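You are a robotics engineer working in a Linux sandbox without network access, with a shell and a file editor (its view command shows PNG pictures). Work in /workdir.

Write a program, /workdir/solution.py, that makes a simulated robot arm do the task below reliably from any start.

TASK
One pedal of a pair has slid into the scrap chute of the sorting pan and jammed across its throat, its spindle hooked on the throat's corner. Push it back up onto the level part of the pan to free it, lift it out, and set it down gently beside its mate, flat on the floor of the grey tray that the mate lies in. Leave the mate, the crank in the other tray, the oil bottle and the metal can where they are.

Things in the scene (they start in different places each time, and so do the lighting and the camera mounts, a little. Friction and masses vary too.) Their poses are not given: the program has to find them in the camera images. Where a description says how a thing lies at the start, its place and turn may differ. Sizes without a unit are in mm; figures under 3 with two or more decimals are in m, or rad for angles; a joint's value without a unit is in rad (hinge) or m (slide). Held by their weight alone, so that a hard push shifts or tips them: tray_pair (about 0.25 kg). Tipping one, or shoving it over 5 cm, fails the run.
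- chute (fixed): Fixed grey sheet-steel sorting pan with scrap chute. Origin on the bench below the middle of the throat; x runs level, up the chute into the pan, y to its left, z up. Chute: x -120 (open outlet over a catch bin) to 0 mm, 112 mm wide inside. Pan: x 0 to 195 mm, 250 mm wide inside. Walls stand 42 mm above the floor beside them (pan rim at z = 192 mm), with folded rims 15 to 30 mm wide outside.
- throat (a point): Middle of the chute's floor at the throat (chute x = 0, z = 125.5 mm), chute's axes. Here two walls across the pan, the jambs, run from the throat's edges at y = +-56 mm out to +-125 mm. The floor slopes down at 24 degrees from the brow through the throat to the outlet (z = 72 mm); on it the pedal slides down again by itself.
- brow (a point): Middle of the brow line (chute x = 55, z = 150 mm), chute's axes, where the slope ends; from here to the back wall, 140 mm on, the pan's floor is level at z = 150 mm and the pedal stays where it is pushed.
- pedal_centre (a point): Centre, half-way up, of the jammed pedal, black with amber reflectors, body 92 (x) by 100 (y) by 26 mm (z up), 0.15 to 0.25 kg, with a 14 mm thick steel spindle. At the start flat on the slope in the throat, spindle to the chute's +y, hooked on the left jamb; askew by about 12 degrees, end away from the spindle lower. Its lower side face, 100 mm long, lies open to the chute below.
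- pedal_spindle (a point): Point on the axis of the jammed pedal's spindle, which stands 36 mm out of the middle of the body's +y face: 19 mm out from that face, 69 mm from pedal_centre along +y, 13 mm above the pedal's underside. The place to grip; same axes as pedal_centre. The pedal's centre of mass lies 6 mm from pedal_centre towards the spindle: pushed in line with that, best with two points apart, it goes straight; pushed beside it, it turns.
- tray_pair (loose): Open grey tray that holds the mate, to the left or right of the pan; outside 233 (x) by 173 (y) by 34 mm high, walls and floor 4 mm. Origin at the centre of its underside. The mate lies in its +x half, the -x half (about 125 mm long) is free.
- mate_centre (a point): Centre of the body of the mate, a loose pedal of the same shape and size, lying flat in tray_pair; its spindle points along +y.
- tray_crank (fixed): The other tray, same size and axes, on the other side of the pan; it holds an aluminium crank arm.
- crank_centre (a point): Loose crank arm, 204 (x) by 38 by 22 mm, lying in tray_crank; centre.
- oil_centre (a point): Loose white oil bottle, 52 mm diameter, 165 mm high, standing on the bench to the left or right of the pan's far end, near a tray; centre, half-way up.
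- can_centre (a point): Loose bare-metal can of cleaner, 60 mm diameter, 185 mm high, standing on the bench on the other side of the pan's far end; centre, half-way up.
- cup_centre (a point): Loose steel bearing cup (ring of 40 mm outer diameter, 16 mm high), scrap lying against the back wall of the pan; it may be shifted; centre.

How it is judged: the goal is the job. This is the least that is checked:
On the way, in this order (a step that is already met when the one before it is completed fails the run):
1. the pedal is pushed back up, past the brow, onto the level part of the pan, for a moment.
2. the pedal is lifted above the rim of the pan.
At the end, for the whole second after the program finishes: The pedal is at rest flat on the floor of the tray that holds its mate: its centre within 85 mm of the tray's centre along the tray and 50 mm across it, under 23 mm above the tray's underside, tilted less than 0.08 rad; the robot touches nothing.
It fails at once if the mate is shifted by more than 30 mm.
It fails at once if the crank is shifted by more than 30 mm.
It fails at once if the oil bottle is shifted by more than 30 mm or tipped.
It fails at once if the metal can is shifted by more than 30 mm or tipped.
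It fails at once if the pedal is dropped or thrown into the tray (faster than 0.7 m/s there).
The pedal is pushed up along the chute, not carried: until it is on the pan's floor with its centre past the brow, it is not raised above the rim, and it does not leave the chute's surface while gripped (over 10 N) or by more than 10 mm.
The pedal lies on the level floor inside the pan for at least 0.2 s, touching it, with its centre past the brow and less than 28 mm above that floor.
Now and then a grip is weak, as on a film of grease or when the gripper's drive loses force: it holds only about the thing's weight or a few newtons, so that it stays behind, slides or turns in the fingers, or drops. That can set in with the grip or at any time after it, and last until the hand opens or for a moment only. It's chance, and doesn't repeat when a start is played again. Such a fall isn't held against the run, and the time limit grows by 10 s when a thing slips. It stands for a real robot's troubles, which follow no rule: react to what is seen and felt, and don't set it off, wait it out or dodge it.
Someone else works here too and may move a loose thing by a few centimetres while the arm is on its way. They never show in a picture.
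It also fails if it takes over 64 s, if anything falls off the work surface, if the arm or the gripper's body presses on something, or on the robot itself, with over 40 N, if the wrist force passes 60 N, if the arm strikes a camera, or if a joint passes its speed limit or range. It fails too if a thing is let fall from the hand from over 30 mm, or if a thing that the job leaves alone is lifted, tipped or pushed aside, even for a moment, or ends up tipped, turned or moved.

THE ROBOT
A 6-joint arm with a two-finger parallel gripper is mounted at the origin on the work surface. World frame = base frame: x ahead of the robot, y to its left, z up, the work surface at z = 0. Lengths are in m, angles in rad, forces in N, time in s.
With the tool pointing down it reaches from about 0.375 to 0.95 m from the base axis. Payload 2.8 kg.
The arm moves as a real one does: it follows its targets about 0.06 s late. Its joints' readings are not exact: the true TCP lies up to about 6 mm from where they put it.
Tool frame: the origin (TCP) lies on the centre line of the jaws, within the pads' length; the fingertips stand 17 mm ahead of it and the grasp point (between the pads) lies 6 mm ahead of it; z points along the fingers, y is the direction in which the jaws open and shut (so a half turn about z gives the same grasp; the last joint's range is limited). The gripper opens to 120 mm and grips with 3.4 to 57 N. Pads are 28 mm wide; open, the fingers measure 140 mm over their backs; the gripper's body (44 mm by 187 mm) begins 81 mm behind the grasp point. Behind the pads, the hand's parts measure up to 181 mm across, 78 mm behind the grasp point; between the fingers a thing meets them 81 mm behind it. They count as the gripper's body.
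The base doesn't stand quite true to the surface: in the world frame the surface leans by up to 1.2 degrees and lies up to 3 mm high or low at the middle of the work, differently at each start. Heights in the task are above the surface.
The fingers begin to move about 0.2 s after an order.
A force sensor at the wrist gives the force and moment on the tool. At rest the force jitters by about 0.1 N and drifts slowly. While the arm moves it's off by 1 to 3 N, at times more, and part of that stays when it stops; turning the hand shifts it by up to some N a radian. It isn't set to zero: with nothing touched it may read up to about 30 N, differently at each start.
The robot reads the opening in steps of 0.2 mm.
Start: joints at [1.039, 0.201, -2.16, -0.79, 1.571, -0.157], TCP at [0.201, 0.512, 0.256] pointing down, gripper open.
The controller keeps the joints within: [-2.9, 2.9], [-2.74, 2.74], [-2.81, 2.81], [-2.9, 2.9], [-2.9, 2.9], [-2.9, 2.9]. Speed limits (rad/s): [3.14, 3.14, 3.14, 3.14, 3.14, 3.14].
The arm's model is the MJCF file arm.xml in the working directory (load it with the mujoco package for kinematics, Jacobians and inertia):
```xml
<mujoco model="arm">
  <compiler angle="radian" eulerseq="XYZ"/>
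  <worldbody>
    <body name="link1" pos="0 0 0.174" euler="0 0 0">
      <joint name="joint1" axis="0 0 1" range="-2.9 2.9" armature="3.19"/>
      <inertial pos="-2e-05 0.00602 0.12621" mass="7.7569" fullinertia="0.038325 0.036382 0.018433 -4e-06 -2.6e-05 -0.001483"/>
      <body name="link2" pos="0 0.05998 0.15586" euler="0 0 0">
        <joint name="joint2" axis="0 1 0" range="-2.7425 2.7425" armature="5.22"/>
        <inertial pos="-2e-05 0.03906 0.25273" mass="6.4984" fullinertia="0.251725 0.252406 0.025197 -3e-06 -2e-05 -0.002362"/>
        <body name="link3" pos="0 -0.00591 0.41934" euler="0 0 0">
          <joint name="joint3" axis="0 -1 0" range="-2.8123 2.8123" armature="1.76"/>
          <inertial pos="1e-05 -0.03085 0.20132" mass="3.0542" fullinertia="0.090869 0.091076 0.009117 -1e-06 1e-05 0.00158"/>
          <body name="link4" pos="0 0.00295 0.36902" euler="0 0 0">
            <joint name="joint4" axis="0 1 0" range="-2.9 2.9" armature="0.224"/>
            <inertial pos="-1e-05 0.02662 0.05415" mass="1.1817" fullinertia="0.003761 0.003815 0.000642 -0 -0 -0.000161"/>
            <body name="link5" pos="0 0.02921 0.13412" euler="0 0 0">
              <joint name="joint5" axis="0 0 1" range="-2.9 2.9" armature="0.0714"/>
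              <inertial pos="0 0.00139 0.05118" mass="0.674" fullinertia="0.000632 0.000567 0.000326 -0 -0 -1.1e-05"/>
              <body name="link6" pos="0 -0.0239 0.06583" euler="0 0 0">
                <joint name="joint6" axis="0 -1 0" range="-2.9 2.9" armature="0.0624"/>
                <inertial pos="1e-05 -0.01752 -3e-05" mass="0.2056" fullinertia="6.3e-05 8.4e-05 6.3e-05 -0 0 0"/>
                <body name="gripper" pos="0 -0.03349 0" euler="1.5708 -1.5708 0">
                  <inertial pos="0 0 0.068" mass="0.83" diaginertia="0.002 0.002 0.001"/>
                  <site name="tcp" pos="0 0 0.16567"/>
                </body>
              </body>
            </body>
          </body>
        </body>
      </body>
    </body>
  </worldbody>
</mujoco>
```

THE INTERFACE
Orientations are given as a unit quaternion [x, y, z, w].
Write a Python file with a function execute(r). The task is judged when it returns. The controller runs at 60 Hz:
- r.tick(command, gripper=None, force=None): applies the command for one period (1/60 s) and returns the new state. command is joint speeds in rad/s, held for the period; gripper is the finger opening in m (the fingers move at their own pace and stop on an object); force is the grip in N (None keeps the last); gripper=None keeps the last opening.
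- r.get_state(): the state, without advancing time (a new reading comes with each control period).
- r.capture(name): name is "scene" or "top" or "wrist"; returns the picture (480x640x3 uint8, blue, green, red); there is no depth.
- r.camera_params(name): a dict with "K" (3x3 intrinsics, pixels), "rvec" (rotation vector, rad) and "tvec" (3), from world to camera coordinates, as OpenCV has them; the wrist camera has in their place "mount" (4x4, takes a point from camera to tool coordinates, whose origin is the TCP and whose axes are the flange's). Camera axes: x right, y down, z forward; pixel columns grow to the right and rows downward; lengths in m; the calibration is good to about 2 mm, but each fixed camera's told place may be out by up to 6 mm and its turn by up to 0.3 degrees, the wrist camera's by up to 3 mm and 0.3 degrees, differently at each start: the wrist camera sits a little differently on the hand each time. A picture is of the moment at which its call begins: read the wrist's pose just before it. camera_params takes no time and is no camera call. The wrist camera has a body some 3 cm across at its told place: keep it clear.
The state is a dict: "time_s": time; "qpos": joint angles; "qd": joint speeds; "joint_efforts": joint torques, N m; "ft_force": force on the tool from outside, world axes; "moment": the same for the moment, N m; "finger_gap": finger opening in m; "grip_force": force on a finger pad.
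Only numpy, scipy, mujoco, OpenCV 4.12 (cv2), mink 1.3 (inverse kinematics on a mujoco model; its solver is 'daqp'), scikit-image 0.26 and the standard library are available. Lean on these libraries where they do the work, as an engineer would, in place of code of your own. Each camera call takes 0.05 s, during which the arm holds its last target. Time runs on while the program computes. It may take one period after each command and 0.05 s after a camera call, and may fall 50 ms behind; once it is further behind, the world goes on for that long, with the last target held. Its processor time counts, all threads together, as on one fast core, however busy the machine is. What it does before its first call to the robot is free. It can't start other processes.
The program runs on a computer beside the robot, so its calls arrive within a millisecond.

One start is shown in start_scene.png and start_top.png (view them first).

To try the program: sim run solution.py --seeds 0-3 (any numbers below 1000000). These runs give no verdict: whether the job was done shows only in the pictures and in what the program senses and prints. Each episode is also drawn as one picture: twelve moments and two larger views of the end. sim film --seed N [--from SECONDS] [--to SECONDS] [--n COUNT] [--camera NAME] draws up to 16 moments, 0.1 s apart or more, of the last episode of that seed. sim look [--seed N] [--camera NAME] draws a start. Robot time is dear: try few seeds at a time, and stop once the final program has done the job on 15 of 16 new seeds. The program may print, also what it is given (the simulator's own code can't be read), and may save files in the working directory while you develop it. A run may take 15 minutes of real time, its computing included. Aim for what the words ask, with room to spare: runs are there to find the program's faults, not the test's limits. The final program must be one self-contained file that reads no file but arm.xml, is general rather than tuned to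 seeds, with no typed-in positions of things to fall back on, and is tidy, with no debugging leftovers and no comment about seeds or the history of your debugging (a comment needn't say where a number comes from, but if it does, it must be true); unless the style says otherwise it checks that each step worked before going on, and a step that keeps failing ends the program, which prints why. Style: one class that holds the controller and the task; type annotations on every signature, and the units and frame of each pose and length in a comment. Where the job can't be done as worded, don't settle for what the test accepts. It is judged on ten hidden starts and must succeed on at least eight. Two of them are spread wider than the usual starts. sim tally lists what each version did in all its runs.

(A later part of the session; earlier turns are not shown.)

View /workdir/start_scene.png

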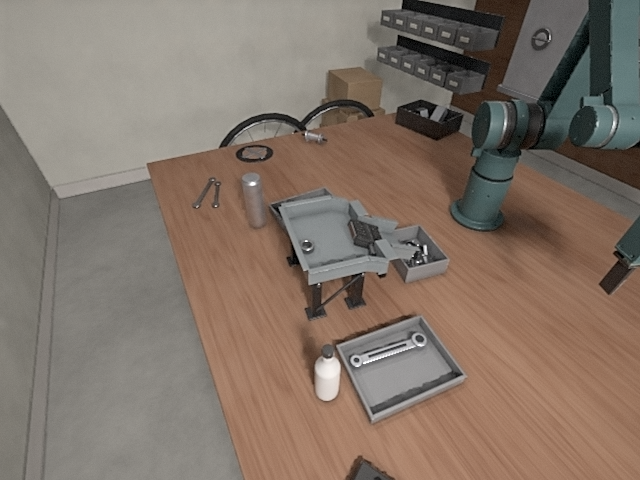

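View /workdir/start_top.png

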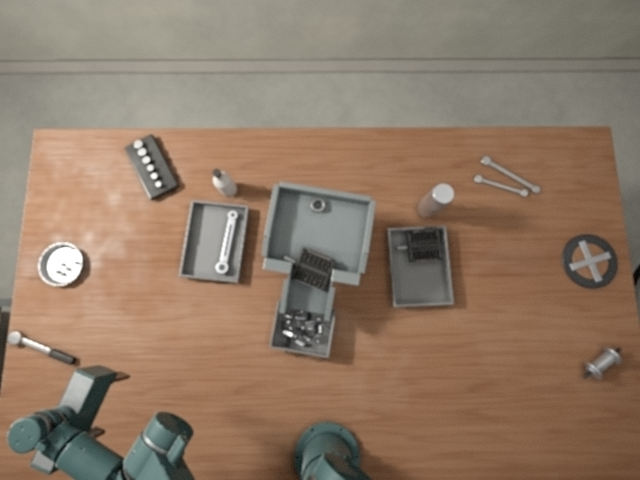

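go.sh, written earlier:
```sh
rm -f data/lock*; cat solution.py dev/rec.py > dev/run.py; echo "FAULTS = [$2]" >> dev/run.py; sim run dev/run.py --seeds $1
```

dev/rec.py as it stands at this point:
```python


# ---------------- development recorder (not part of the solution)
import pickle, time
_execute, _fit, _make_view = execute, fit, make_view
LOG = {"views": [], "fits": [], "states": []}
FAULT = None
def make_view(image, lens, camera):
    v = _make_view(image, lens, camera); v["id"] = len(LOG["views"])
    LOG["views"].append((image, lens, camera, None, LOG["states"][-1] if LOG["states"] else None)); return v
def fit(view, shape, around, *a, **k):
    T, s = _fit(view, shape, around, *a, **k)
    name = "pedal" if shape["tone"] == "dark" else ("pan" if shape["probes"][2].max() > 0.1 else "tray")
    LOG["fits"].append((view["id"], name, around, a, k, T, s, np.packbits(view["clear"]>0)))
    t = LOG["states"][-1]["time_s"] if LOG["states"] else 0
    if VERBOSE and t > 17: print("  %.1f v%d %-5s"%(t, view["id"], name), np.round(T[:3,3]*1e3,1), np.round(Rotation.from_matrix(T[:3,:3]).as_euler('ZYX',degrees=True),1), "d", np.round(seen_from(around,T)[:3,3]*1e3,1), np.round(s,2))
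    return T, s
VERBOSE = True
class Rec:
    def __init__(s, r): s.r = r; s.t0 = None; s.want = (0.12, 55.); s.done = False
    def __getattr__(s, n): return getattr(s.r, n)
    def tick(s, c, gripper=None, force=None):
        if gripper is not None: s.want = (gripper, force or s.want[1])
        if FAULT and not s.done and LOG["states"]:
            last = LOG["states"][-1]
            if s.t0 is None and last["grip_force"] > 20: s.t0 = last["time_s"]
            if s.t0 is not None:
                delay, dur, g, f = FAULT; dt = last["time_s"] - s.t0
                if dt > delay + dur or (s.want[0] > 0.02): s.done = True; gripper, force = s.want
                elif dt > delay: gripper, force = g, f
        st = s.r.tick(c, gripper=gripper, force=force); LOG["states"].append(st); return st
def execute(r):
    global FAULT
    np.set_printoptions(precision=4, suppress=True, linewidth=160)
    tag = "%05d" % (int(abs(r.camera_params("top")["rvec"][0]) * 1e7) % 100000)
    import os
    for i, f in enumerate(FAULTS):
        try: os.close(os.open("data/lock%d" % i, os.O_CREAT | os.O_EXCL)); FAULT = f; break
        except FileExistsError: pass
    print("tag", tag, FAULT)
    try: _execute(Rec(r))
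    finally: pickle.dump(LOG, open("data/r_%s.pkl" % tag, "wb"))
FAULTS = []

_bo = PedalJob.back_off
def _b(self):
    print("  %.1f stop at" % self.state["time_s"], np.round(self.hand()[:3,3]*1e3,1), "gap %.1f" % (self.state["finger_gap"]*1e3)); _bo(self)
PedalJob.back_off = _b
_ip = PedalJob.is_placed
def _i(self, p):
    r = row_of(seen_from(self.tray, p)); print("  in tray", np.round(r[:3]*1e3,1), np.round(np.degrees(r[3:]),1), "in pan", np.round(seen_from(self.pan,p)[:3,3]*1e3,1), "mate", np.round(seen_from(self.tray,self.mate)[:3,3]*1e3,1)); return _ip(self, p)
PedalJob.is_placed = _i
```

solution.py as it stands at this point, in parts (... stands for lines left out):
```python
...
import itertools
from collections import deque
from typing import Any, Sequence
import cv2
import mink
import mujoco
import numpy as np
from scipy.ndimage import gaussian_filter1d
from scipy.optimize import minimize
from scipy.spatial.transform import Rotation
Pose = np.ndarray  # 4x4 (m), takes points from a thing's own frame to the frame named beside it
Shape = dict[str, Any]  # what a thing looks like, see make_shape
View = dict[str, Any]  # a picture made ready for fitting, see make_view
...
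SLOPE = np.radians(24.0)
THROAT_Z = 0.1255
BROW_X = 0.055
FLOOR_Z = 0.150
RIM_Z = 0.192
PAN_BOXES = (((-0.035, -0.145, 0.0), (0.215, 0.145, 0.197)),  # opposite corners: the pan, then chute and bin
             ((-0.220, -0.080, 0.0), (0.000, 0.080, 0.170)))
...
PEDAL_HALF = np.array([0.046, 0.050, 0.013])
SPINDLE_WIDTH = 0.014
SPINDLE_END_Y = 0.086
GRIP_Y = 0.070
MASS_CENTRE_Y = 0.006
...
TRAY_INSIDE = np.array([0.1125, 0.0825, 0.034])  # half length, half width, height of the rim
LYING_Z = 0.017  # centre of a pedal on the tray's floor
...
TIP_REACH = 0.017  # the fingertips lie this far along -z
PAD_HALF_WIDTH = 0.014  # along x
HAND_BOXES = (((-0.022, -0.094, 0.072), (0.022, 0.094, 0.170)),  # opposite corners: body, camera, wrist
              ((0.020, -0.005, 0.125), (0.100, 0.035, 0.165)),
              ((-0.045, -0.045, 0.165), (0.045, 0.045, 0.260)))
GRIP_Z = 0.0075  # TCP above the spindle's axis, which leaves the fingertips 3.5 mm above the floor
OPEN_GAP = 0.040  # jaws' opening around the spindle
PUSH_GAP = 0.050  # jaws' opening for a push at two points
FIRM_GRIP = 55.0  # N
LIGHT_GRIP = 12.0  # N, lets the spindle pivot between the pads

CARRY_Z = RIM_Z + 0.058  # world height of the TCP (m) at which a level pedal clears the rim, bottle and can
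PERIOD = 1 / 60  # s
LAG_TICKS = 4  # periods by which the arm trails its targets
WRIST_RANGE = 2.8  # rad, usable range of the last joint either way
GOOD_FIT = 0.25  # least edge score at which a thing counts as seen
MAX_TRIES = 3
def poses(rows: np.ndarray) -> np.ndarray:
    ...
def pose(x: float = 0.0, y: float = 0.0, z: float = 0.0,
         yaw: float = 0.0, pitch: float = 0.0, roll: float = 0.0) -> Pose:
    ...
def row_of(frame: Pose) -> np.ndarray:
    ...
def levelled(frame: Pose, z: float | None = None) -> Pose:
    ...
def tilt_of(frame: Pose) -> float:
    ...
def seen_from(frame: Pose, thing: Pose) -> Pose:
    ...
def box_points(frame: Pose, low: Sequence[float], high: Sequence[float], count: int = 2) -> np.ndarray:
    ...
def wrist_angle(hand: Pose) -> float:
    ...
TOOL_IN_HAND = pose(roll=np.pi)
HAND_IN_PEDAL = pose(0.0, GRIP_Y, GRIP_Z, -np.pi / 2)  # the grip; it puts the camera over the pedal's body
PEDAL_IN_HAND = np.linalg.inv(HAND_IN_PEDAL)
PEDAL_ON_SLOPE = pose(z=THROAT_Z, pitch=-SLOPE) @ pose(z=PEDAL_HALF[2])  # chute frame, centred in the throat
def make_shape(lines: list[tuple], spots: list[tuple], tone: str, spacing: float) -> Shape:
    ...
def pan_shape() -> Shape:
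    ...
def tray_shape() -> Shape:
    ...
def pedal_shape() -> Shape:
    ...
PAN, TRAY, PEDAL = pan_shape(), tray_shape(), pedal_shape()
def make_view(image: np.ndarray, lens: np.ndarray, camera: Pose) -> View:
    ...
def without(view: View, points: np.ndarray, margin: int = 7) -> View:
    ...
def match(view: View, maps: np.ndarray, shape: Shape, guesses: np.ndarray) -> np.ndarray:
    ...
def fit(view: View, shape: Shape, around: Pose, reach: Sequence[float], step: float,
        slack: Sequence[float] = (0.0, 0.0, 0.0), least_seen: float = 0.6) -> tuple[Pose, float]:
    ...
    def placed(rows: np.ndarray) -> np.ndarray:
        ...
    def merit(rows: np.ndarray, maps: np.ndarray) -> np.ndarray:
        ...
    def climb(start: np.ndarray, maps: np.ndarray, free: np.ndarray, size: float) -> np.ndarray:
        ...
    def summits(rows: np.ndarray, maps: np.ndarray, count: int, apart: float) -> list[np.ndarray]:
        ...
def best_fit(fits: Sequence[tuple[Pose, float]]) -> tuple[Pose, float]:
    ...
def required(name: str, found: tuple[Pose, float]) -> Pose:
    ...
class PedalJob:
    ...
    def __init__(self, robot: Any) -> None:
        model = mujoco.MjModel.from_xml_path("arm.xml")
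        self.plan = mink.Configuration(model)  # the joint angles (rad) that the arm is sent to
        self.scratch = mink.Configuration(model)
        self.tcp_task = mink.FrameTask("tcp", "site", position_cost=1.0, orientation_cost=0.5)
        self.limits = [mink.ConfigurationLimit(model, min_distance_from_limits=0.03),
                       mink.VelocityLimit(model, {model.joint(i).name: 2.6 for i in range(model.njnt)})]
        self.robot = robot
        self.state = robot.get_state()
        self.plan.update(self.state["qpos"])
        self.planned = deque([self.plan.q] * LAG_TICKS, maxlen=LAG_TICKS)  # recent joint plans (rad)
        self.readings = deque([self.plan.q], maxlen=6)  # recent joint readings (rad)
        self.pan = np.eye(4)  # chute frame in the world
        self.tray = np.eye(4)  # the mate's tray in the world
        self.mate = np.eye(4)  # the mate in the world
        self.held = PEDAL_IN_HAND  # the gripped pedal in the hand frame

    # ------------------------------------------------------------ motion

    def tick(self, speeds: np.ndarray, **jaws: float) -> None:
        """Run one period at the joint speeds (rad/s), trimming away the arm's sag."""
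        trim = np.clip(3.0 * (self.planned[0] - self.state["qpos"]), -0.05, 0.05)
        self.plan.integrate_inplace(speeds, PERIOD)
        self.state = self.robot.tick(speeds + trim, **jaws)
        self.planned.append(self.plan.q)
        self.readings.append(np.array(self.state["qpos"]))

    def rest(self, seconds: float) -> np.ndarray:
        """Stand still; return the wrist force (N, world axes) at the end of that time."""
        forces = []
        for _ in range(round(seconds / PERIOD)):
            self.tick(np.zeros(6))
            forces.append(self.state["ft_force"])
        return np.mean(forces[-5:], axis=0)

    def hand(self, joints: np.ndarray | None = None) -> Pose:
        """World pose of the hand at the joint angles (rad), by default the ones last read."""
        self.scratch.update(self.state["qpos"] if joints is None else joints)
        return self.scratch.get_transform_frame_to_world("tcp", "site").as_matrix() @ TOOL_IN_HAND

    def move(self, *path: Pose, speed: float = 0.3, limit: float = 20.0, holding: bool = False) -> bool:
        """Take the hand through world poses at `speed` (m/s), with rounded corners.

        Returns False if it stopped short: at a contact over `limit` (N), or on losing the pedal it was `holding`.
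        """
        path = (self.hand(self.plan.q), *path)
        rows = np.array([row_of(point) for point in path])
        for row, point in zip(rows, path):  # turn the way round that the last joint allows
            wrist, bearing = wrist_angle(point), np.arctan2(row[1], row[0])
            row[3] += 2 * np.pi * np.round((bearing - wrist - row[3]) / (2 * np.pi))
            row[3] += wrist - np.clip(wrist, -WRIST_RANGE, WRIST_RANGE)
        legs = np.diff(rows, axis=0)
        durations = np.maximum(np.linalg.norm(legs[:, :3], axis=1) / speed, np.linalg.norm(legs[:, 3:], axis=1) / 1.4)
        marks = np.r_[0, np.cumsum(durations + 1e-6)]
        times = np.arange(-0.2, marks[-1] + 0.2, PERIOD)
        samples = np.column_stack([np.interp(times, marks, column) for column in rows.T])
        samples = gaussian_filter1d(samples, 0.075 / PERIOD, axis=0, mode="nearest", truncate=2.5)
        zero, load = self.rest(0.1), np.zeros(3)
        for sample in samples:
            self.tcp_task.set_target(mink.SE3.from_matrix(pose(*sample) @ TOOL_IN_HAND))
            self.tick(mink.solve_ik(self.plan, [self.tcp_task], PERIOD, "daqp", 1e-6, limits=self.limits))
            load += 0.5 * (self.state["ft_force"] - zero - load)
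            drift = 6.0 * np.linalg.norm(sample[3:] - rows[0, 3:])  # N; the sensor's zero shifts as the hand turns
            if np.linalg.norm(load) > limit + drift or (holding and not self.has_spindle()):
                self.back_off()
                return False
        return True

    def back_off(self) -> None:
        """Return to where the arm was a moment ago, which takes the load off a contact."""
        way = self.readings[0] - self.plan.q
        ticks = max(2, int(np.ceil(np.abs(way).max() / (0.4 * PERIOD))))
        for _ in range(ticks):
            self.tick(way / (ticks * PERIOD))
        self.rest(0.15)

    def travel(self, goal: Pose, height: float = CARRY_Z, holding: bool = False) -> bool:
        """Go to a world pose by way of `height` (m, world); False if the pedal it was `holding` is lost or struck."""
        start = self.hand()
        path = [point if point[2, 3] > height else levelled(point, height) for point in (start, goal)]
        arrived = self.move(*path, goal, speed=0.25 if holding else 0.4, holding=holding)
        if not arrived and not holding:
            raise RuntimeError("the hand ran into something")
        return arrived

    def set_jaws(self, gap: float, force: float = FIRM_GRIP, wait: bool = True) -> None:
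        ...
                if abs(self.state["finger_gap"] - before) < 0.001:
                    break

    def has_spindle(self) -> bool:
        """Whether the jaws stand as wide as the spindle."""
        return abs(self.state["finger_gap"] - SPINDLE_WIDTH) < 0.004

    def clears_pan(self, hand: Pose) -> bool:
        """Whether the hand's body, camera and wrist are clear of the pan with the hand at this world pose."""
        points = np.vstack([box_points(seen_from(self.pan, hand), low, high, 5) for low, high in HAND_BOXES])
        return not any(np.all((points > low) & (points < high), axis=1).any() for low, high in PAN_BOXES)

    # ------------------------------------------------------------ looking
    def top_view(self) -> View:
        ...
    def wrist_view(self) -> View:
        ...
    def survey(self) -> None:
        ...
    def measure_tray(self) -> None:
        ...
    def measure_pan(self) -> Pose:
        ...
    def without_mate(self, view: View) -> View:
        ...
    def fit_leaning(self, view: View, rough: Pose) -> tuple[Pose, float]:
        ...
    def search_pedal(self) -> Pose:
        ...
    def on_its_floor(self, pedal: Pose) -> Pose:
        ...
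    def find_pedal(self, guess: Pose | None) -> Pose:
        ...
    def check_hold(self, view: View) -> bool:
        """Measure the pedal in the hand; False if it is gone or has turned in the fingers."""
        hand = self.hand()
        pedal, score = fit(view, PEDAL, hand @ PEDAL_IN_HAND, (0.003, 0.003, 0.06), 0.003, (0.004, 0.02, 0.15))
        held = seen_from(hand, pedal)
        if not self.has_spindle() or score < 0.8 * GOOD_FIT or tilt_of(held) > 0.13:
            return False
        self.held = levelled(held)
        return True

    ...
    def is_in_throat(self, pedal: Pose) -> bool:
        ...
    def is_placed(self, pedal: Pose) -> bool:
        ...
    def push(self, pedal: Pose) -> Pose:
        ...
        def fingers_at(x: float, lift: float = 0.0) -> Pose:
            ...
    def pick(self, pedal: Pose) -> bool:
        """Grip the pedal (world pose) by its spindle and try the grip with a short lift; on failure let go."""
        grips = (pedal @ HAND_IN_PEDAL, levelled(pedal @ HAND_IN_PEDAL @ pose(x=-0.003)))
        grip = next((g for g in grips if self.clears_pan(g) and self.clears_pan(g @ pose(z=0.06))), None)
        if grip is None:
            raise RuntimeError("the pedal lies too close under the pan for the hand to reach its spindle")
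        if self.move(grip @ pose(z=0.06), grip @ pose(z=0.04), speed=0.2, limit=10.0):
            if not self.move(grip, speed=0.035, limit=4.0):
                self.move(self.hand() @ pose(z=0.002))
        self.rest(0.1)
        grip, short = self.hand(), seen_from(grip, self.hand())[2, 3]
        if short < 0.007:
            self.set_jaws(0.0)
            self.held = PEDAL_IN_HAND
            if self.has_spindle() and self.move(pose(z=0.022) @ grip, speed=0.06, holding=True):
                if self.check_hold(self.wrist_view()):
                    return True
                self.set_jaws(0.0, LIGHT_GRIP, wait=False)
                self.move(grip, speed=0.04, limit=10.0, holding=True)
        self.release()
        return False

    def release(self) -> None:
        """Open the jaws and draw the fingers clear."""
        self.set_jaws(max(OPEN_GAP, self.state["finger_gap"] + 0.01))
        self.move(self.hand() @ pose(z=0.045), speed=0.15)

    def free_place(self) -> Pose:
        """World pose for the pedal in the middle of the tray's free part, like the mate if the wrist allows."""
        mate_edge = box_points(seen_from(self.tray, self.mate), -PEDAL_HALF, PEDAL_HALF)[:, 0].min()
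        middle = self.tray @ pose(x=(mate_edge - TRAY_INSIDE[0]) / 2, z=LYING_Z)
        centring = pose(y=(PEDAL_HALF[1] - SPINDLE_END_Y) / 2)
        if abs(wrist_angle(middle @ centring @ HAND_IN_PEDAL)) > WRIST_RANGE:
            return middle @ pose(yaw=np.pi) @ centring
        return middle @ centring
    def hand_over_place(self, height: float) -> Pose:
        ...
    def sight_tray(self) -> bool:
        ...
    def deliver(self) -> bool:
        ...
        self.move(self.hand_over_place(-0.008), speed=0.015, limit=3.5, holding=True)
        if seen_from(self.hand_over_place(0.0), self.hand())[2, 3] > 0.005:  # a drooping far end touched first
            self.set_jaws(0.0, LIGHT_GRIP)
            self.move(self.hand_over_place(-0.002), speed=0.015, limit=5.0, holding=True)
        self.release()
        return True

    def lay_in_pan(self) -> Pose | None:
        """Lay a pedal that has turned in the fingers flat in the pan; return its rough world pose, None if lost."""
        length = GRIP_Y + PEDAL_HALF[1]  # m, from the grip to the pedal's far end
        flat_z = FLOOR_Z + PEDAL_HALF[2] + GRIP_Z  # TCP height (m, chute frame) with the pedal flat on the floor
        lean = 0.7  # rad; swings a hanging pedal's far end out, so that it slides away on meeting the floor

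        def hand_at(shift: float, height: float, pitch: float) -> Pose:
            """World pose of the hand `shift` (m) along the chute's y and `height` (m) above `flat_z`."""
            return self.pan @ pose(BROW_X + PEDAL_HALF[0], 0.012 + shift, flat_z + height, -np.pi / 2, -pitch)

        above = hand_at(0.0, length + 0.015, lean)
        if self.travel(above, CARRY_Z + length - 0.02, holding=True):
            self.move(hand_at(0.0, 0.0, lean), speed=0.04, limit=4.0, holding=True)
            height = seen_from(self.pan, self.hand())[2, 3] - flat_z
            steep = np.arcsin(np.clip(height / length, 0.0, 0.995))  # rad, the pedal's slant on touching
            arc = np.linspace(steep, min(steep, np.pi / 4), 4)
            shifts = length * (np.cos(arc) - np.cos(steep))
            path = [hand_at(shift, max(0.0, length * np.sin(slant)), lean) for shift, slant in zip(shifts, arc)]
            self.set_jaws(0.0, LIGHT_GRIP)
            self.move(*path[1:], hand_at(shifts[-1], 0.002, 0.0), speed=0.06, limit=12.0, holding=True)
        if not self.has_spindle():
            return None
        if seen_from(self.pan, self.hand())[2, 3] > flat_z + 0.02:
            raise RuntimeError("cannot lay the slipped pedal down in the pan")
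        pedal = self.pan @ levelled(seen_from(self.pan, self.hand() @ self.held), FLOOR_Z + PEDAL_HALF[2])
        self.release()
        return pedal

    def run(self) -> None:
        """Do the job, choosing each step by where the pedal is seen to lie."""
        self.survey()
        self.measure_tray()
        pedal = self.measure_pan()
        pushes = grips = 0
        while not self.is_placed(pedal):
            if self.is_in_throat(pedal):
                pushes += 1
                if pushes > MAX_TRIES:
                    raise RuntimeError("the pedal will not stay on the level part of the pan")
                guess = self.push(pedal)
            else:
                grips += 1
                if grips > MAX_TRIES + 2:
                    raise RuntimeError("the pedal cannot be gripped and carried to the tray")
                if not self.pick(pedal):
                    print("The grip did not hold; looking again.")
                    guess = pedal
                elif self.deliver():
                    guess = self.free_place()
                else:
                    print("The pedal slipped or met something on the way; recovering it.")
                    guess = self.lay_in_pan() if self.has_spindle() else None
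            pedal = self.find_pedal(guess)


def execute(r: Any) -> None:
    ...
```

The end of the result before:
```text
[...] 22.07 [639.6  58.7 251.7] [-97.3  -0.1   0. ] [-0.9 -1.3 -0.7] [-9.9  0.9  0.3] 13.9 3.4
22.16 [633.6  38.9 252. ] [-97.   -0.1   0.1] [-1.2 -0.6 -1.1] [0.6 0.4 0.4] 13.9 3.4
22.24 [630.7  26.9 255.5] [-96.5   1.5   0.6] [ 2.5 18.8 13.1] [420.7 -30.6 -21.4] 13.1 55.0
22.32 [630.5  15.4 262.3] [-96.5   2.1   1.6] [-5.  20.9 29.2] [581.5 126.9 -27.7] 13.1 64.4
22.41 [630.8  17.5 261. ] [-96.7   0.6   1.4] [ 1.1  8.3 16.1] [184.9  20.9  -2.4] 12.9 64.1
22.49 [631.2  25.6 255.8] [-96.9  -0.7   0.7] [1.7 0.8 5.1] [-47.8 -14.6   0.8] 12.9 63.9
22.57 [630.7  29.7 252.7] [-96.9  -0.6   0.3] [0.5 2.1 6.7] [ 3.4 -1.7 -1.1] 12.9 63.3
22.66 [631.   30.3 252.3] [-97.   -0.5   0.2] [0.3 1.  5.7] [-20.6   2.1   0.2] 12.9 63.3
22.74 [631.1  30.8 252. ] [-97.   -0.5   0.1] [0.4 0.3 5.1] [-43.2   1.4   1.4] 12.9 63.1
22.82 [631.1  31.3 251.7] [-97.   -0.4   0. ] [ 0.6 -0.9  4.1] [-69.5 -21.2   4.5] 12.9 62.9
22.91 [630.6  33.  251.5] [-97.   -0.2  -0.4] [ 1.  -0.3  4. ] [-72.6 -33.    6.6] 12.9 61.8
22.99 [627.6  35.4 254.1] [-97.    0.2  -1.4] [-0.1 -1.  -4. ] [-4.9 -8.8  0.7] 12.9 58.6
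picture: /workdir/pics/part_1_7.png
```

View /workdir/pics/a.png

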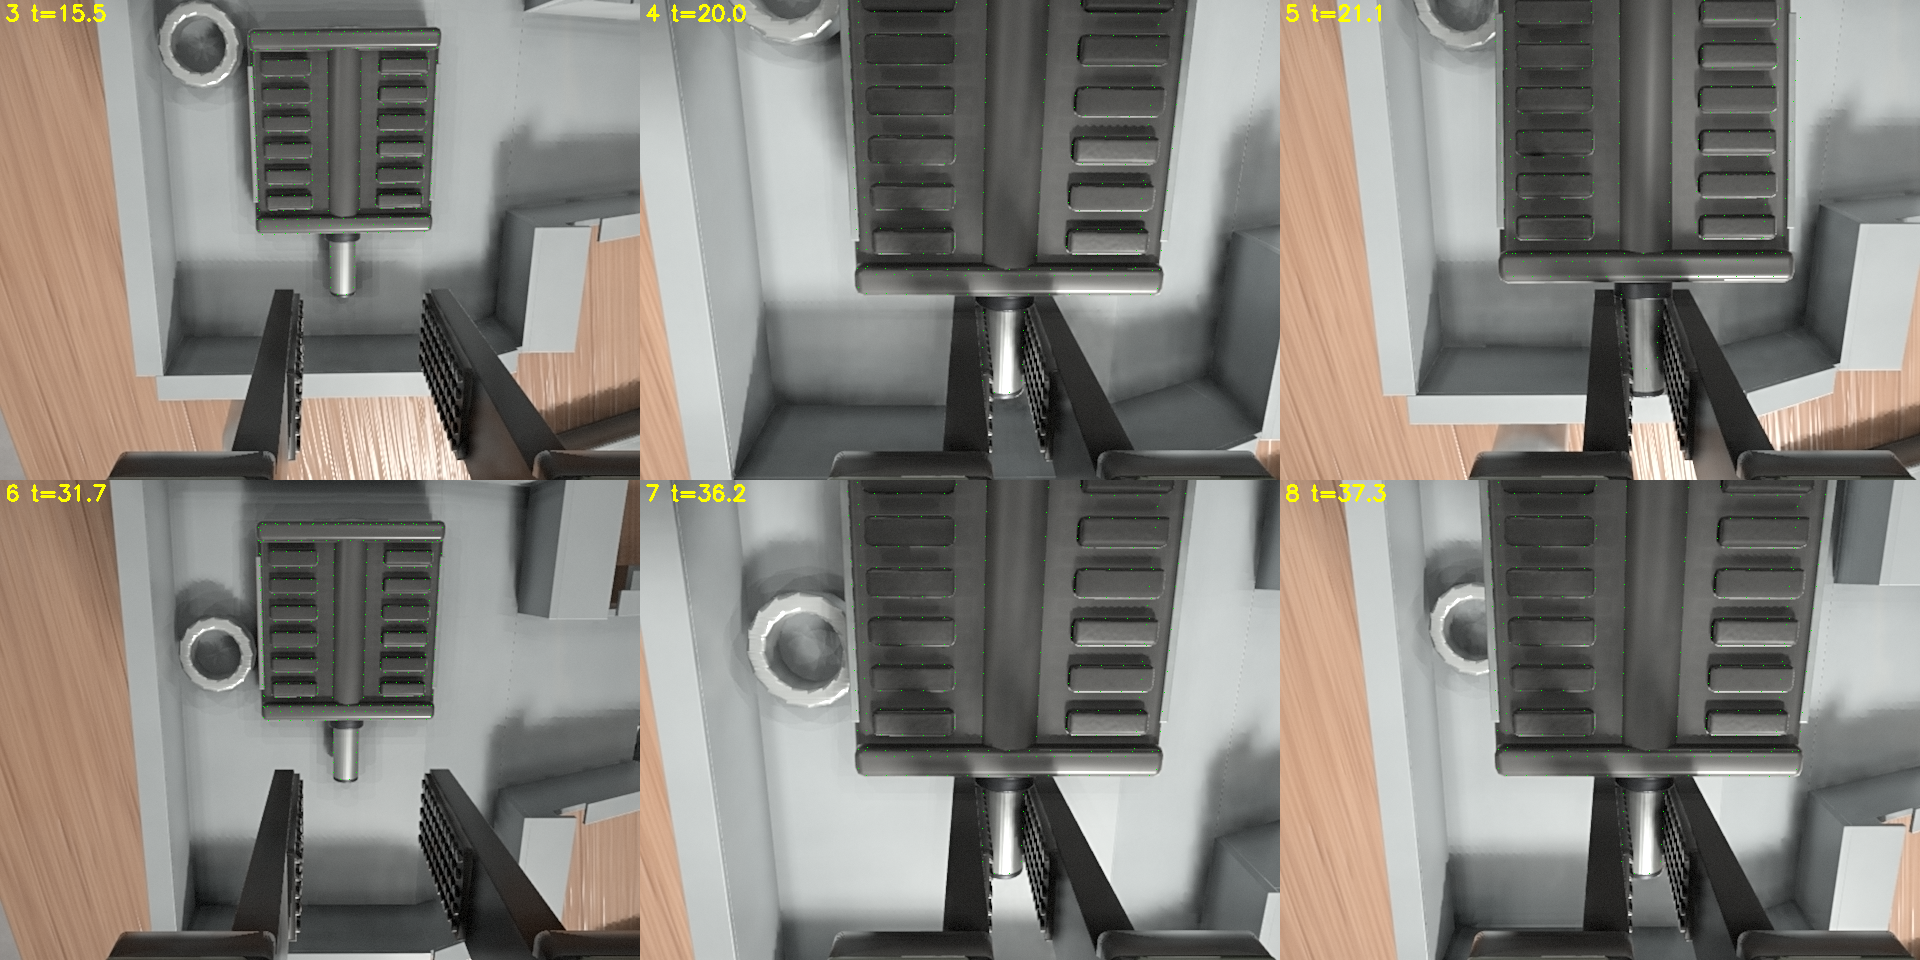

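```bash
cd /workdir; python - <<'E'
s=open('solution.py').read()
def rep(a,b):
    global s
    assert s.count(a)==1,(a,s.count(a)); s=s.replace(a,b)
def between(a,b,new):
    global s
    i=s.index(a); j=s.index(b,i); s=s[:i]+new+s[j:]
rep("LIGHT_GRIP = 12.0","LIGHT_GRIP = 9.0")
rep('''        Returns False if it stopped short: at a contact over `limit` (N), or on losing the pedal it was `holding`.''',
'''        Returns False if it stopped short: at a contact over `limit` (N) or, if `holding`, when the grip gave way.''')
between("        zero, load = self.rest(0.1)","    def back_off",'''        zero, load = self.rest(0.1), np.zeros(3)  # N, world axes
        squeeze = self.state["grip_force"]
        for sample in samples:
            self.tcp_task.set_target(mink.SE3.from_matrix(pose(*sample) @ TOOL_IN_HAND))
            speeds = mink.solve_ik(self.plan, [self.tcp_task], PERIOD, "daqp", 1e-6, limits=self.limits)
            self.tick(speeds)
            load += 0.5 * (self.state["ft_force"] - zero - load)
            drift = 6.0 * np.linalg.norm(sample[3:] - rows[0, 3:])  # N; the sensor's zero shifts as the hand turns
            if np.linalg.norm(load) > limit + drift:
                self.back_off()
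                return False
            if holding and (not self.has_spindle() or self.state["grip_force"] < squeeze - FIRM_GRIP / 2):
                for share in np.linspace(0.8, 0.0, 6):
                    self.tick(share * speeds)
                return False
        return True

''')
rep('''speed=0.25 if holding else 0.4, holding=holding)''','''speed=0.22 if holding else 0.4, limit=10.0 if holding else 20.0,
                            holding=holding)''')
rep('''    def clears_pan(self''','''    def grips_firmly(self) -> bool:
        """Whether the jaws are on the spindle with about their full force."""
        return self.has_spindle() and self.state["grip_force"] > 0.7 * FIRM_GRIP

    def clears_pan(self''')
between('''        """Measure the pedal in the hand;''',"        self.held = levelled(held)",'''        """Measure the pedal in the hand; False if it is gone, is held weakly or has turned in the fingers."""
        if not self.grips_firmly():
            return False
        hand = self.hand()
        pedal, score = fit(view, PEDAL, hand @ PEDAL_IN_HAND, (0.003, 0.003, 0.06), 0.003, (0.006, 0.02, 0.15))
        held = seen_from(hand, pedal)
        sag = PEDAL_IN_HAND[2, 3] - held[2, 3]  # m
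        if score < 0.33 or tilt_of(held) > 0.13 or abs(sag) > 0.009:
            return False
''')
between("        if short < 0.007:","    def release",'''        self.held = PEDAL_IN_HAND
        if short < 0.007 and self.close_on_spindle():
            if self.move(pose(z=0.022) @ grip, speed=0.06, limit=10.0, holding=True) \\
                    and self.check_hold(self.wrist_view()):
                return True
            if self.has_spindle():
                self.set_jaws(0.0, LIGHT_GRIP, wait=False)
                self.move(grip, speed=0.04, limit=8.0, holding=True)
        self.release()
        return False

    def close_on_spindle(self) -> bool:
        """Close the jaws, taking a fresh hold if the grip feels weak; False if no firm grip on the spindle comes."""
        for _ in range(MAX_TRIES):
            self.set_jaws(0.0)
            self.rest(0.15)
            if self.grips_firmly() or not self.has_spindle():
                break
            print("The grip feels weak; taking a fresh hold.")
            self.set_jaws(OPEN_GAP)
        return self.grips_firmly()

''')
between("    def lay_in_pan","    def run",'''    def lay_down(self) -> Pose | None:
        """Lay a pedal that has slipped in the fingers flat in the pan or the tray, whichever is at hand.

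        Returns its rough world pose, or None if it fell.
        """
        hand = self.hand()
        over_pan = abs(seen_from(self.pan, hand)[1, 3]) < 0.16
        place = self.pan @ pose(BROW_X + PEDAL_HALF[0], 0.0, FLOOR_Z + PEDAL_HALF[2]) if over_pan else self.free_place()
        flat = place @ HAND_IN_PEDAL  # world pose of the hand once the pedal lies flat
        length = GRIP_Y + PEDAL_HALF[1]  # m, from the grip to the pedal's far end
        if np.linalg.norm(hand[:2, 3] - flat[:2, 3]) > 0.02:
            self.travel(flat @ pose(z=length + 0.02), CARRY_Z + (0.1 if over_pan else 0.0), holding=True)
        self.move(flat @ pose(z=seen_from(flat, self.hand())[2, 3]), speed=0.1, limit=8.0, holding=True)
        self.move(flat, speed=0.04, limit=4.0, holding=True)
        height = seen_from(flat, self.hand())[2, 3]  # m; tells how steeply the pedal hangs
        slant = np.arcsin(np.clip(height / length, 0.0, 1.0))
        path = [flat]
        if slant > 0.9:
            # Too steep for the far end to slide: stand it further in and tip the pedal over about that end.
            slants = np.linspace(slant, np.pi / 4, 3)
            path = [flat @ pose(x=length * (np.cos(np.pi / 4) - np.cos(s)), z=height * np.sin(s) / np.sin(slant))
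                    for s in slants] + path
            self.move(self.hand() @ pose(z=0.012), path[0] @ pose(z=0.012), speed=0.1, limit=8.0, holding=True)
            self.move(path.pop(0) @ pose(z=-0.008), speed=0.03, limit=4.0, holding=True)
        self.set_jaws(0.0, LIGHT_GRIP)
        self.move(*path, speed=0.06, limit=14.0, holding=True)
        if not self.has_spindle():
            return None
        if seen_from(flat, self.hand())[2, 3] > 0.025:
            raise RuntimeError("cannot lay the slipped pedal down")
        self.release()
        return place

    def transfer(self, pedal: Pose) -> Pose | None:
        """Try once to move the pedal (world pose) to the tray; return its rough world pose then, None if it fell."""
        if not self.pick(pedal):
            print("The grip did not hold; looking again.")
            return pedal
        for _ in range(MAX_TRIES):
            if self.deliver():
                return self.free_place()
            if not self.check_hold(self.wrist_view()):
                break
        print("The pedal slipped or met something on the way; recovering it.")
        return self.lay_down() if self.has_spindle() else None

''')
between("                if not self.pick(pedal):\n                    print","            pedal = self.find_pedal(guess)","                guess = self.transfer(pedal)\n")
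open('solution.py','w').write(s)
s=open('dev/rec.py').read()
s=s.replace("if VERBOSE and t > 17: print(","if VERBOSE and t > 20: print(")
s=s.replace('if dt > delay + dur or (s.want[0] > 0.02): s.done = True; gripper, force = s.want','if s.want[0] > 0.02 and dt < delay: s.t0 = None\n                elif dt > delay + dur or (s.want[0] > 0.02): s.done = True; gripper, force = s.want')
s=s.replace('if s.t0 is None and last["grip_force"] > 20','if s.t0 is None and s.want[0] == 0 and last["grip_force"] > 20')
open('dev/rec.py','w').write(s)
E
sh dev/go.sh 10-13 "(4.9,99,0.0,3.4),(5.8,0.3,0.0,3.4),(4.4,0.4,0.025,55),(6.0,0.4,0.025,55)"
```

```text
seed 10: ran (49.53 s, 6.85 s of it while the program computed)
  peaks (forces smoothed over 0.04 s; joint_speed as a share of its limit): {'wrist_N': 5.13, 'joint_speed': 0.83}
  printed:
    tag 49932 (4.9, 99, 0.0, 3.4)
      in tray [ 73.1 265.8 138.8] [-30.9 -23.2   5.9] in pan [ -4.7  -2.1 137.6] mate [ 59.  -15.4  17. ]
      in tray [179.4 239.7 164. ] [-16.6   0.1   0.2] in pan [104.6   3.8 163. ] mate [ 59.  -15.4  17. ]
      20.6 v5 pedal [631.5 -61.8 241.7] [-11.3   0.    0.5] d [ 1.6  0.7 -1.8] 0.54
    The pedal slipped or met something on the way; recovering it.
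      24.6 v7 pedal [ 403.2 -185.7   20.3] [178.5  -0.1   9.4] d [-11.8  86.9  -7.4] 0.59
      24.6 v7 pedal [ 602.  -193.5  183.7] [-13.9  -4.8  -3.4] d [  -6.8 -129.7   11.5] 0.06
      24.6 v7 pedal [459.   27.2  88.7] [-19.7 -33.  -15.6] d [-89.3  58.4 -17.6] 0.19
      24.6 v7 pedal [ 402.8 -184.5   16.8] [178.5  -0.6   9.2] d [ 0.4 -1.2 -3.5] 0.59
      24.6 v7 pedal [ 403. -185.   18.] [178.4  -0.1   9.4] d [ 0.8 -0.8 -2.1] 0.59
      24.6 v7 pedal [ 401.1 -183.3   18.6] [177.6 -10.8  10.1] d [ 1.5 -2.3 -2.3] 0.56
      24.6 v7 pedal [ 403.1 -185.5   19.7] [178.5  -0.6   9.9] d [ 0.1 -0.3 -0.5] 0.59
      24.6 v7 pedal [ 402.2 -182.2    9.7] [178.3  -0.9   8.7] d [  1.1  -0.3 -11.1] 0.59
      29.9 v8 pedal [ 398.5 -190.1   26.8] [179.2   2.1  17.9] d [ 4.1  5.7 10. ] 0.62
      29.9 v8 pedal [ 400.  -189.8   27.9] [-179.1   13.    15.7] d [-0.7  5.3 11.4] 0.55
      29.9 v8 pedal [ 396.6 -188.9   35.4] [177.   -7.1  18.6] d [11.3  4.5 16. ] 0.54
      29.9 v8 pedal [ 398.4 -190.2   26.7] [179.    1.1  17.9] d [4.3 8.4 7.8] 0.62
      29.9 v8 pedal [ 398.6 -185.2   16.5] [178.9   1.4  -9.9] d [4.2 0.8 0. ] 0.45
      in tray [-61.9 135.2  23.9] [173.7   2.4  17.8] in pan [ -95.9 -166.6   23.2] mate [ 59.  -15.4  17. ]
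      33.5 stop at [ 396.6 -254.2   56.2] gap 40.0
      36.0 v9 pedal [ 395.7 -191.4   48.3] [178.2   0.5  16. ] d [ 1.5  0.2 -4.2] 0.55
      37.8 v10 pedal [ 396.4 -185.4  241.6] [178.2  -2.   -1.2] d [ 1.5  0.1 -4.8] 0.58
      41.1 v11 pedal [ 424.9 -338.9  188.7] [ 5.5 -0.9 -1.8] d [ 1.4  0.4 -3.9] 0.56
      41.1 v11 tray  [ 477.2 -330.6    2.7] [10.   0.3 -0. ] d [  3.1 -12.2   0. ] 0.59
      41.1 v11 pedal [ 537.2 -334.7   19.4] [12.   0.3 -0. ] d [-0.6  0.9  0. ] 0.55
      43.0 v12 pedal [ 430.9 -358.3   66.9] [ 9.8 -2.  -2.9] d [ 1.6  0.2 -4.1] 0.55
      43.0 v12 pedal [ 536.6 -334.3   19.4] [12.2  0.3 -0. ] d [-0.5  0.6  0. ] 0.54
      45.5 stop at [ 416.4 -289.4   34.5] gap 13.1
      47.9 v13 pedal [ 431.3 -358.3   18.5] [10.   0.1  1.5] d [ 0.9 -1.3 -1.6] 0.62
      in tray [-50.  -19.3  17. ] [-0.  0.  0.] in pan [ -30.6 -325.1   17.1] mate [ 58.3 -14.5  17. ]
    Done: the pedal lies flat in the tray beside its mate.
seed 11: ran (51.63 s, 7.67 s of it while the program computed)
  peaks (forces smoothed over 0.04 s; joint_speed as a share of its limit): {'wrist_N': 8.99, 'joint_speed': 0.64}
  printed:
    tag 53959 (5.8, 0.3, 0.0, 3.4)
      in tray [-10.7 544.9 148. ] [-23.3 -23.2   6.3] in pan [ -4.   -1.9 138. ] mate [ 62.7 -19.7  17. ]
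      in tray [ 95.3 541.3 173.2] [-9.  -0.   0.6] in pan [101.4  11.1 163. ] mate [ 62.7 -19.7  17. ]
      20.5 v4 pedal [583.8  76.6 181.9] [-15.1  -0.8   0.3] d [-0.8 -0.9 -2.3] 0.53
      21.7 v5 pedal [583.4  77.3 241.4] [-15.4  -0.2   2.9] d [-0.7 -0.4 -1.8] 0.55
    The pedal slipped or met something on the way; recovering it.
      26.6 v7 pedal [ 373.  -231.3    2.9] [113.5   0.7   1.6] d [-14.  161.5 -22.2] 0.46
      26.6 v7 pedal [639.3 -87.8 178.2] [-174.    1.   -6.] d [  88.4 -135.     7. ] 0.02
      26.6 v7 pedal [399.2  36.2 107.5] [157.4  24.6  -2.5] d [-67.1 -77.6   0. ] 0.0
      26.6 v7 pedal [ 372.9 -231.1    2.6] [113.    0.5   0.4] d [ 0.2 -0.  -0.3] 0.47
      26.6 v7 pedal [ 373.1 -231.6    3.8] [113.7   2.2   1.7] d [-0.5 -0.1  0.8] 0.46
      26.6 v7 pedal [ 372.7 -230.5    1.2] [113.2   0.1   0.7] d [ 0.3 -0.1 -1.9] 0.46
      26.6 v7 pedal [ 372.9 -231.2    2.4] [113.7   0.9   2. ] d [ 0.1 -0.1 -0.5] 0.46
      26.6 v7 pedal [ 372.8 -233.6    7.1] [108.    1.1 -10.4] d [-2.  -0.2  4.3] 0.42
      32.3 v8 pedal [ 374.4 -236.    10.8] [113.3  -0.2   0.9] d [-5.   0.5  8.2] 0.65
      32.3 v8 pedal [ 375.3 -238.4   12.1] [113.6  15.9   2. ] d [-10.1   0.7   6.8] 0.54
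      32.3 v8 pedal [ 374.  -235.5   10.1] [113.1  -4.8   1.4] d [-2.   0.7  8.5] 0.61
      32.3 v8 pedal [ 374.4 -235.9   10.7] [113.3  -0.6   1.1] d [-4.9  2.9  7.6] 0.65
      32.3 v8 pedal [ 375.6 -236.    10.2] [113.7   3.3  -6. ] d [-5.6 -2.8  7.1] 0.58
      in tray [-79.6 209.2  13. ] [119.6   0.    0. ] in pan [ -20.3 -345.5    6.4] mate [ 62.7 -19.7  17. ]
      35.8 stop at [ 310.2 -262.9   16.1] gap 40.0
      38.4 v9 pedal [ 374.1 -235.6   31.2] [113.3   1.1   3.5] d [-0.7  0.9 -2.8] 0.59
      40.3 v10 pedal [ 375.2 -237.3  244.4] [113.3  -0.1   3. ] d [-0.7  0.9 -2.7] 0.6
      42.9 v11 pedal [ 378.2 -460.6  184.9] [-6.4 -0.4  1.3] d [-0.8  1.1 -2.7] 0.58
      42.9 v11 tray  [ 431.8 -447.5    0. ] [-7.3 -0.5 -1.3] d [ 0.8  5.7 -0. ] 0.59
      42.9 v11 pedal [ 490.8 -475.    18. ] [-6.7 -0.5 -1.3] d [-0.5 -0.7 -0. ] 0.59
      44.9 v12 pedal [ 381.6 -457.7   63.6] [-7.3 -0.8 -1. ] d [-0.7  0.7 -2.9] 0.55
      44.9 v12 pedal [ 491.3 -475.2   18. ] [-7.  -0.5 -1.3] d [ 0.5 -0.1  0. ] 0.55
      47.6 stop at [ 391.3 -390.3   24.7] gap 13.1
      50.0 v13 pedal [ 382.2 -459.3   16.9] [-7.1 -1.5  0.1] d [ 0.9 -0.4 -0.1] 0.62
      in tray [-47.5 -18.4  17. ] [ 0.1  0.  -0. ] in pan [  45.9 -559.    12.5] mate [ 62.1 -20.3  17. ]
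    Done: the pedal lies flat in the tray beside its mate.
seed 12: ran (60.93 s, 7.88 s of it while the program computed)
  peaks (forces smoothed over 0.04 s; joint_speed as a share of its limit): {'wrist_N': 4.87, 'joint_speed': 0.75}
  printed:
    tag 36700 (6.0, 0.4, 0.025, 55)
      in tray [  30.6 -368.4  141.9] [-22.2 -24.2   4.8] in pan [ -3.9  -2.1 138. ] mate [ 61.1 -13.2  17. ]
      in tray [ 137.4 -378.1  168.1] [-9.  -0.7 -0.9] in pan [103.4   4.3 163. ] mate [ 61.1 -13.2  17. ]
      22.5 v6 pedal [412.4 440.3 182.8] [-1.8 -0.6  2.8] d [ 0.   0.3 -2.1] 0.57
      22.5 v6 tray  [465.3 454.   -0.2] [-1.6 -0.8  0.2] d [-1. -3.  0.] 0.63
      22.5 v6 pedal [524.5 437.7  17.6] [ 0.3 -0.8  0.2] d [-1.3 -1.4 -0. ] 0.56
    The pedal slipped or met something on the way; recovering it.
      25.8 v8 pedal [437.9 481.6  17.6] [-70.3   0.8  16.6] d [ 22.6 -27.4  -7.3] 0.53
      25.8 v8 pedal [488.7 -30.6 174.5] [162.5   1.5   0.4] d [ -87.1 -117.6    0. ] 0.0
      25.8 v8 pedal [458.2 286.1 102.4] [-93.5  33.5  83. ] d [-70.  188.9  -6.5] 0.23
      25.8 v8 pedal [431.5 479.9  21.4] [-71.1   1.   -2.8] d [-0.6 -6.6  3.8] 0.46
      25.8 v8 pedal [437.1 481.5  14. ] [-69.7   1.   15.5] d [ 0.8 -0.7 -3.5] 0.52
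      25.8 v8 pedal [437.5 480.2  26.2] [-74.3 -10.3  20.9] d [ 3.7 -0.9  7.9] 0.5
      25.8 v8 pedal [438.3 481.9  20.6] [-70.2   0.8  17.6] d [-0.2  1.4  2.8] 0.53
      25.8 v8 pedal [436.7 481.5  20.2] [-72.    0.6 -21. ] d [-0.4 -1.8  2.2] 0.45
      32.2 v9 pedal [435.7 479.7  28.7] [-70.3  -0.7  15.9] d [ 1.2 -3.2  8.1] 0.62
      32.2 v9 pedal [432.6 480.7  24.2] [-69.   12.8   0.7] d [-1.8 -5.8  3.2] 0.46
      32.2 v9 pedal [436.  478.8  28.3] [-70.8  -6.2  16. ] d [ 4.4 -3.2  6.7] 0.61
      32.2 v9 pedal [436.  478.8  29. ] [-70.8  -6.2  16. ] d [ 2.1 -0.6  9. ] 0.6
      32.2 v9 pedal [437.4 479.7  19.3] [-68.4  -2.6 -10.3] d [ 1.8 -1.1 -1.7] 0.41
      in tray [-29.9  25.   29.2] [-68.7  -0.6  15.1] in pan [-125.7  375.9   32.5] mate [ 59.9 -14.7  17. ]
      37.6 v10 pedal [436.9 480.8  42.7] [-72.   -1.3  26.3] d [ 0.3 -0.4 -8.5] 0.52
    The grip did not hold; looking again.
      41.2 v11 pedal [436.  480.6  28. ] [-72.   -1.2  16.5] d [-0.8  0.4 -0.8] 0.64
      in tray [-29.6  25.9  28.5] [-70.4  -1.1  15.7] in pan [-125.6  376.9   31.8] mate [ 59.9 -14.7  17. ]
      45.8 v12 pedal [435.2 479.7  50.4] [-72.4  -1.1  22.6] d [-0.1 -0.4  0.5] 0.55
      47.5 v13 pedal [432.7 477.3 247.6] [-72.   -0.2   5. ] d [ 0.1 -0.3  1.7] 0.53
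      52.3 v14 pedal [410.1 436.7 184.3] [-1.6 -1.2  5.8] d [ 0.1 -0.3  1.5] 0.56
      52.3 v14 tray  [465.4 453.8  -0.1] [-1.7 -0.8  0.2] d [ 0.2 -0.2 -0. ] 0.61
      52.3 v14 pedal [524.8 437.5  17.6] [ 0.2 -0.8  0.2] d [0.1 0.2 0. ] 0.57
      54.2 v15 pedal [415.2 437.1  63.7] [-1.8 -1.2  6.3] d [ 0.1 -0.3  1.4] 0.56
      54.2 v15 pedal [524.6 437.5  17.6] [ 0.8 -0.8  0.2] d [-0.2  0.1 -0. ] 0.53
      56.9 stop at [417.3 507.4  21.6] gap 13.1
      59.3 v16 pedal [416.2 438.   14.2] [-2.3 -1.6  2.2] d [ 1.5  0.8 -1.9] 0.58
      in tray [-48.6 -17.2  17. ] [-0.5  0.   0. ] in pan [-137.7  331.5   19.8] mate [ 60.  -14.5  17. ]
    Done: the pedal lies flat in the tray beside its mate.
seed 13: ran (64.83 s, 8.88 s of it while the program computed)
  peaks (forces smoothed over 0.04 s; joint_speed as a share of its limit): {'wrist_N': 34.03, 'joint_speed': 0.49}
  printed:
    tag 28928 (4.4, 0.4, 0.025, 55)
      in tray [ 69.9 365.5 141.8] [-27.  -23.    5.8] in pan [ -4.  -2. 138.] mate [ 59.2 -14.8  17. ]
      in tray [173.1 350.7 166.3] [-13.1   0.3   0.3] in pan [ 99.8   7.1 163. ] mate [ 59.2 -14.8  17. ]
      21.0 v5 pedal [626.6 -67.9 241.8] [-7.8 -0.1  2.6] d [-1.1  0.8 -1.6] 0.51
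    The pedal slipped or met something on the way; recovering it.
      24.6 v7 pedal [ 422.6 -447.9   24.9] [25.6  3.8  4. ] d [ -45.4 -127.5   -4.4] 0.43
      24.6 v7 pedal [729.6 -89.9 175.1] [112.8   4.5  -7.7] d [93.8 -1.1  1.3] 0.06
      24.6 v7 pedal [480.1 -17.7 107.6] [-173.6    8.8   49.4] d [-57.5  36.8 -11.7] 0.44
      24.6 v7 pedal [462.1 -13.  101.5] [-159.8   -1.     1.2] d [17.3 -6.6 -6.1] 0.07
      24.6 v7 pedal [492.7 -12.  112. ] [175.7  19.8  -1.7] d [-13.9  -4.2   0.3] 0.09
      24.6 v7 pedal [450.7 -24.4 114.8] [-139.7  -28.4   -6.7] d [30.7  3.4 -2. ] 0.08
      24.6 v7 pedal [465.8 -56.5 136.3] [162.4  34.3  14.9] d [18.5 43.8 16.5] 0.21
      24.6 v7 pedal [472.3 -11.3 108.7] [-166.9    2.8   -4.5] d [ 7.  -7.2 -1. ] 0.06
      27.9 v8 pedal [ 419.1 -441.4   14.2] [24.6  1.1  5.8] d [-68.3  -6.9 -15.1] 0.46
      27.9 v8 pedal [ 658.6 -224.5  190.2] [75.9 -3.8  6.5] d [  41.7 -144.1   15.7] 0.06
      27.9 v8 pedal [ 578.1 -102.2  168.7] [173.9  13.1   0.9] d [ 66.4 -33.9   0. ] 0.04
      27.9 v8 pedal [ 418.8 -441.    11.4] [24.4  1.   5.8] d [-0.1  0.5 -2.8] 0.46
      27.9 v8 pedal [ 418.8 -445.7   23. ] [25.2 19.8  4.7] d [-4.6 -3.8  7.8] 0.54
      27.9 v8 pedal [ 419.8 -441.6   15.5] [24.2  0.7  5.1] d [ 0.9 -0.5  1.1] 0.46
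      27.9 v8 pedal [ 418.5 -441.8    5.9] [24.4  1.3 16. ] d [-0.8 -2.5 -7.9] 0.48
      27.9 v8 pedal [ 418.8 -440.7   10.1] [24.2  0.7  5.9] d [-0.   1.9 -3.6] 0.46
      32.0 v9 pedal [ 421.5 -446.3   31.6] [25.3 20.1  3.2] d [ 2.2 -1.7  8.6] 0.55
      32.0 v9 pedal [ 422.7 -447.    36.2] [25.  19.1  1.4] d [-1.1 -2.8 13.5] 0.57
      32.0 v9 pedal [ 424.5 -443.7   13.1] [24.7 -7.   6.7] d [  2.8  -0.6 -11.3] 0.37
      32.0 v9 pedal [ 421.3 -441.9   11.7] [27.   5.8 17.5] d [  3.9  -1.1 -11.5] 0.4
      32.0 v9 pedal [ 423.1 -447.9   34.6] [23.9 17.6 -6.8] d [ 3.  -7.1 10. ] 0.49
      in tray [-65.7  -6.9  31.9] [20.  18.9  2. ] in pan [ -51.3 -396.    30.1] mate [ 59.2 -14.8  17. ]
      35.5 stop at [ 396.  -382.2   45.9] gap 40.0
      37.5 stop at [ 395.6 -380.1   51.8] gap 13.1
    The grip did not hold; looking again.
      40.6 v10 pedal [ 420.  -449.1   36.6] [24.8 23.   2. ] d [-3.3 -0.8 -0.7] 0.57
      in tray [-68.5  -8.8  32.3] [19.8 22.8  2.6] in pan [ -53.7 -398.5   30.4] mate [ 59.2 -14.8  17. ]
      44.7 stop at [ 395.4 -380.7   48.9] gap 13.1
      45.4 stop at [ 394.6 -385.4   48.1] gap 14.1
    The grip did not hold; looking again.
      47.9 v11 pedal [ 419.4 -449.7   36.4] [19.6 22.5  1.9] d [-0.6 -0.3 -0.5] 0.53
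      in tray [-69.1  -9.4  32. ] [14.6 22.4  2.5] in pan [ -54.1 -399.2   30.2] mate [ 59.2 -14.8  17. ]
      52.6 v12 pedal [ 417.4 -448.7   58.3] [20.1 22.4  3.7] d [-0.9  1.3 -0.8] 0.55
      54.0 v13 pedal [ 415.2 -445.6  162.1] [18.6  7.  14.4] d [ -1.5   3.7 -17.3] 0.56
    The pedal slipped or met something on the way; recovering it.
      59.4 stop at [ 433.3 -388.7   52. ] gap 13.1
      63.2 v14 pedal [ 438.1 -458.3   19.5] [4.9 1.1 1.6] d [-1.5 -1.5 -1.9] 0.57
      in tray [-51.4 -19.5  17. ] [-0.3  0.   0. ] in pan [ -34.4 -405.1   15.3] mate [ 59.2 -14.8  17. ]
    Done: the pedal lies flat in the tray beside its mate.
seed 10 drawn, picture: /workdir/pics/film_18_10.png
seed 11 drawn, picture: /workdir/pics/film_18_11.png
seed 12 drawn, picture: /workdir/pics/film_18_12.png
seed 13 drawn, picture: /workdir/pics/film_18_13.png
4 run
```

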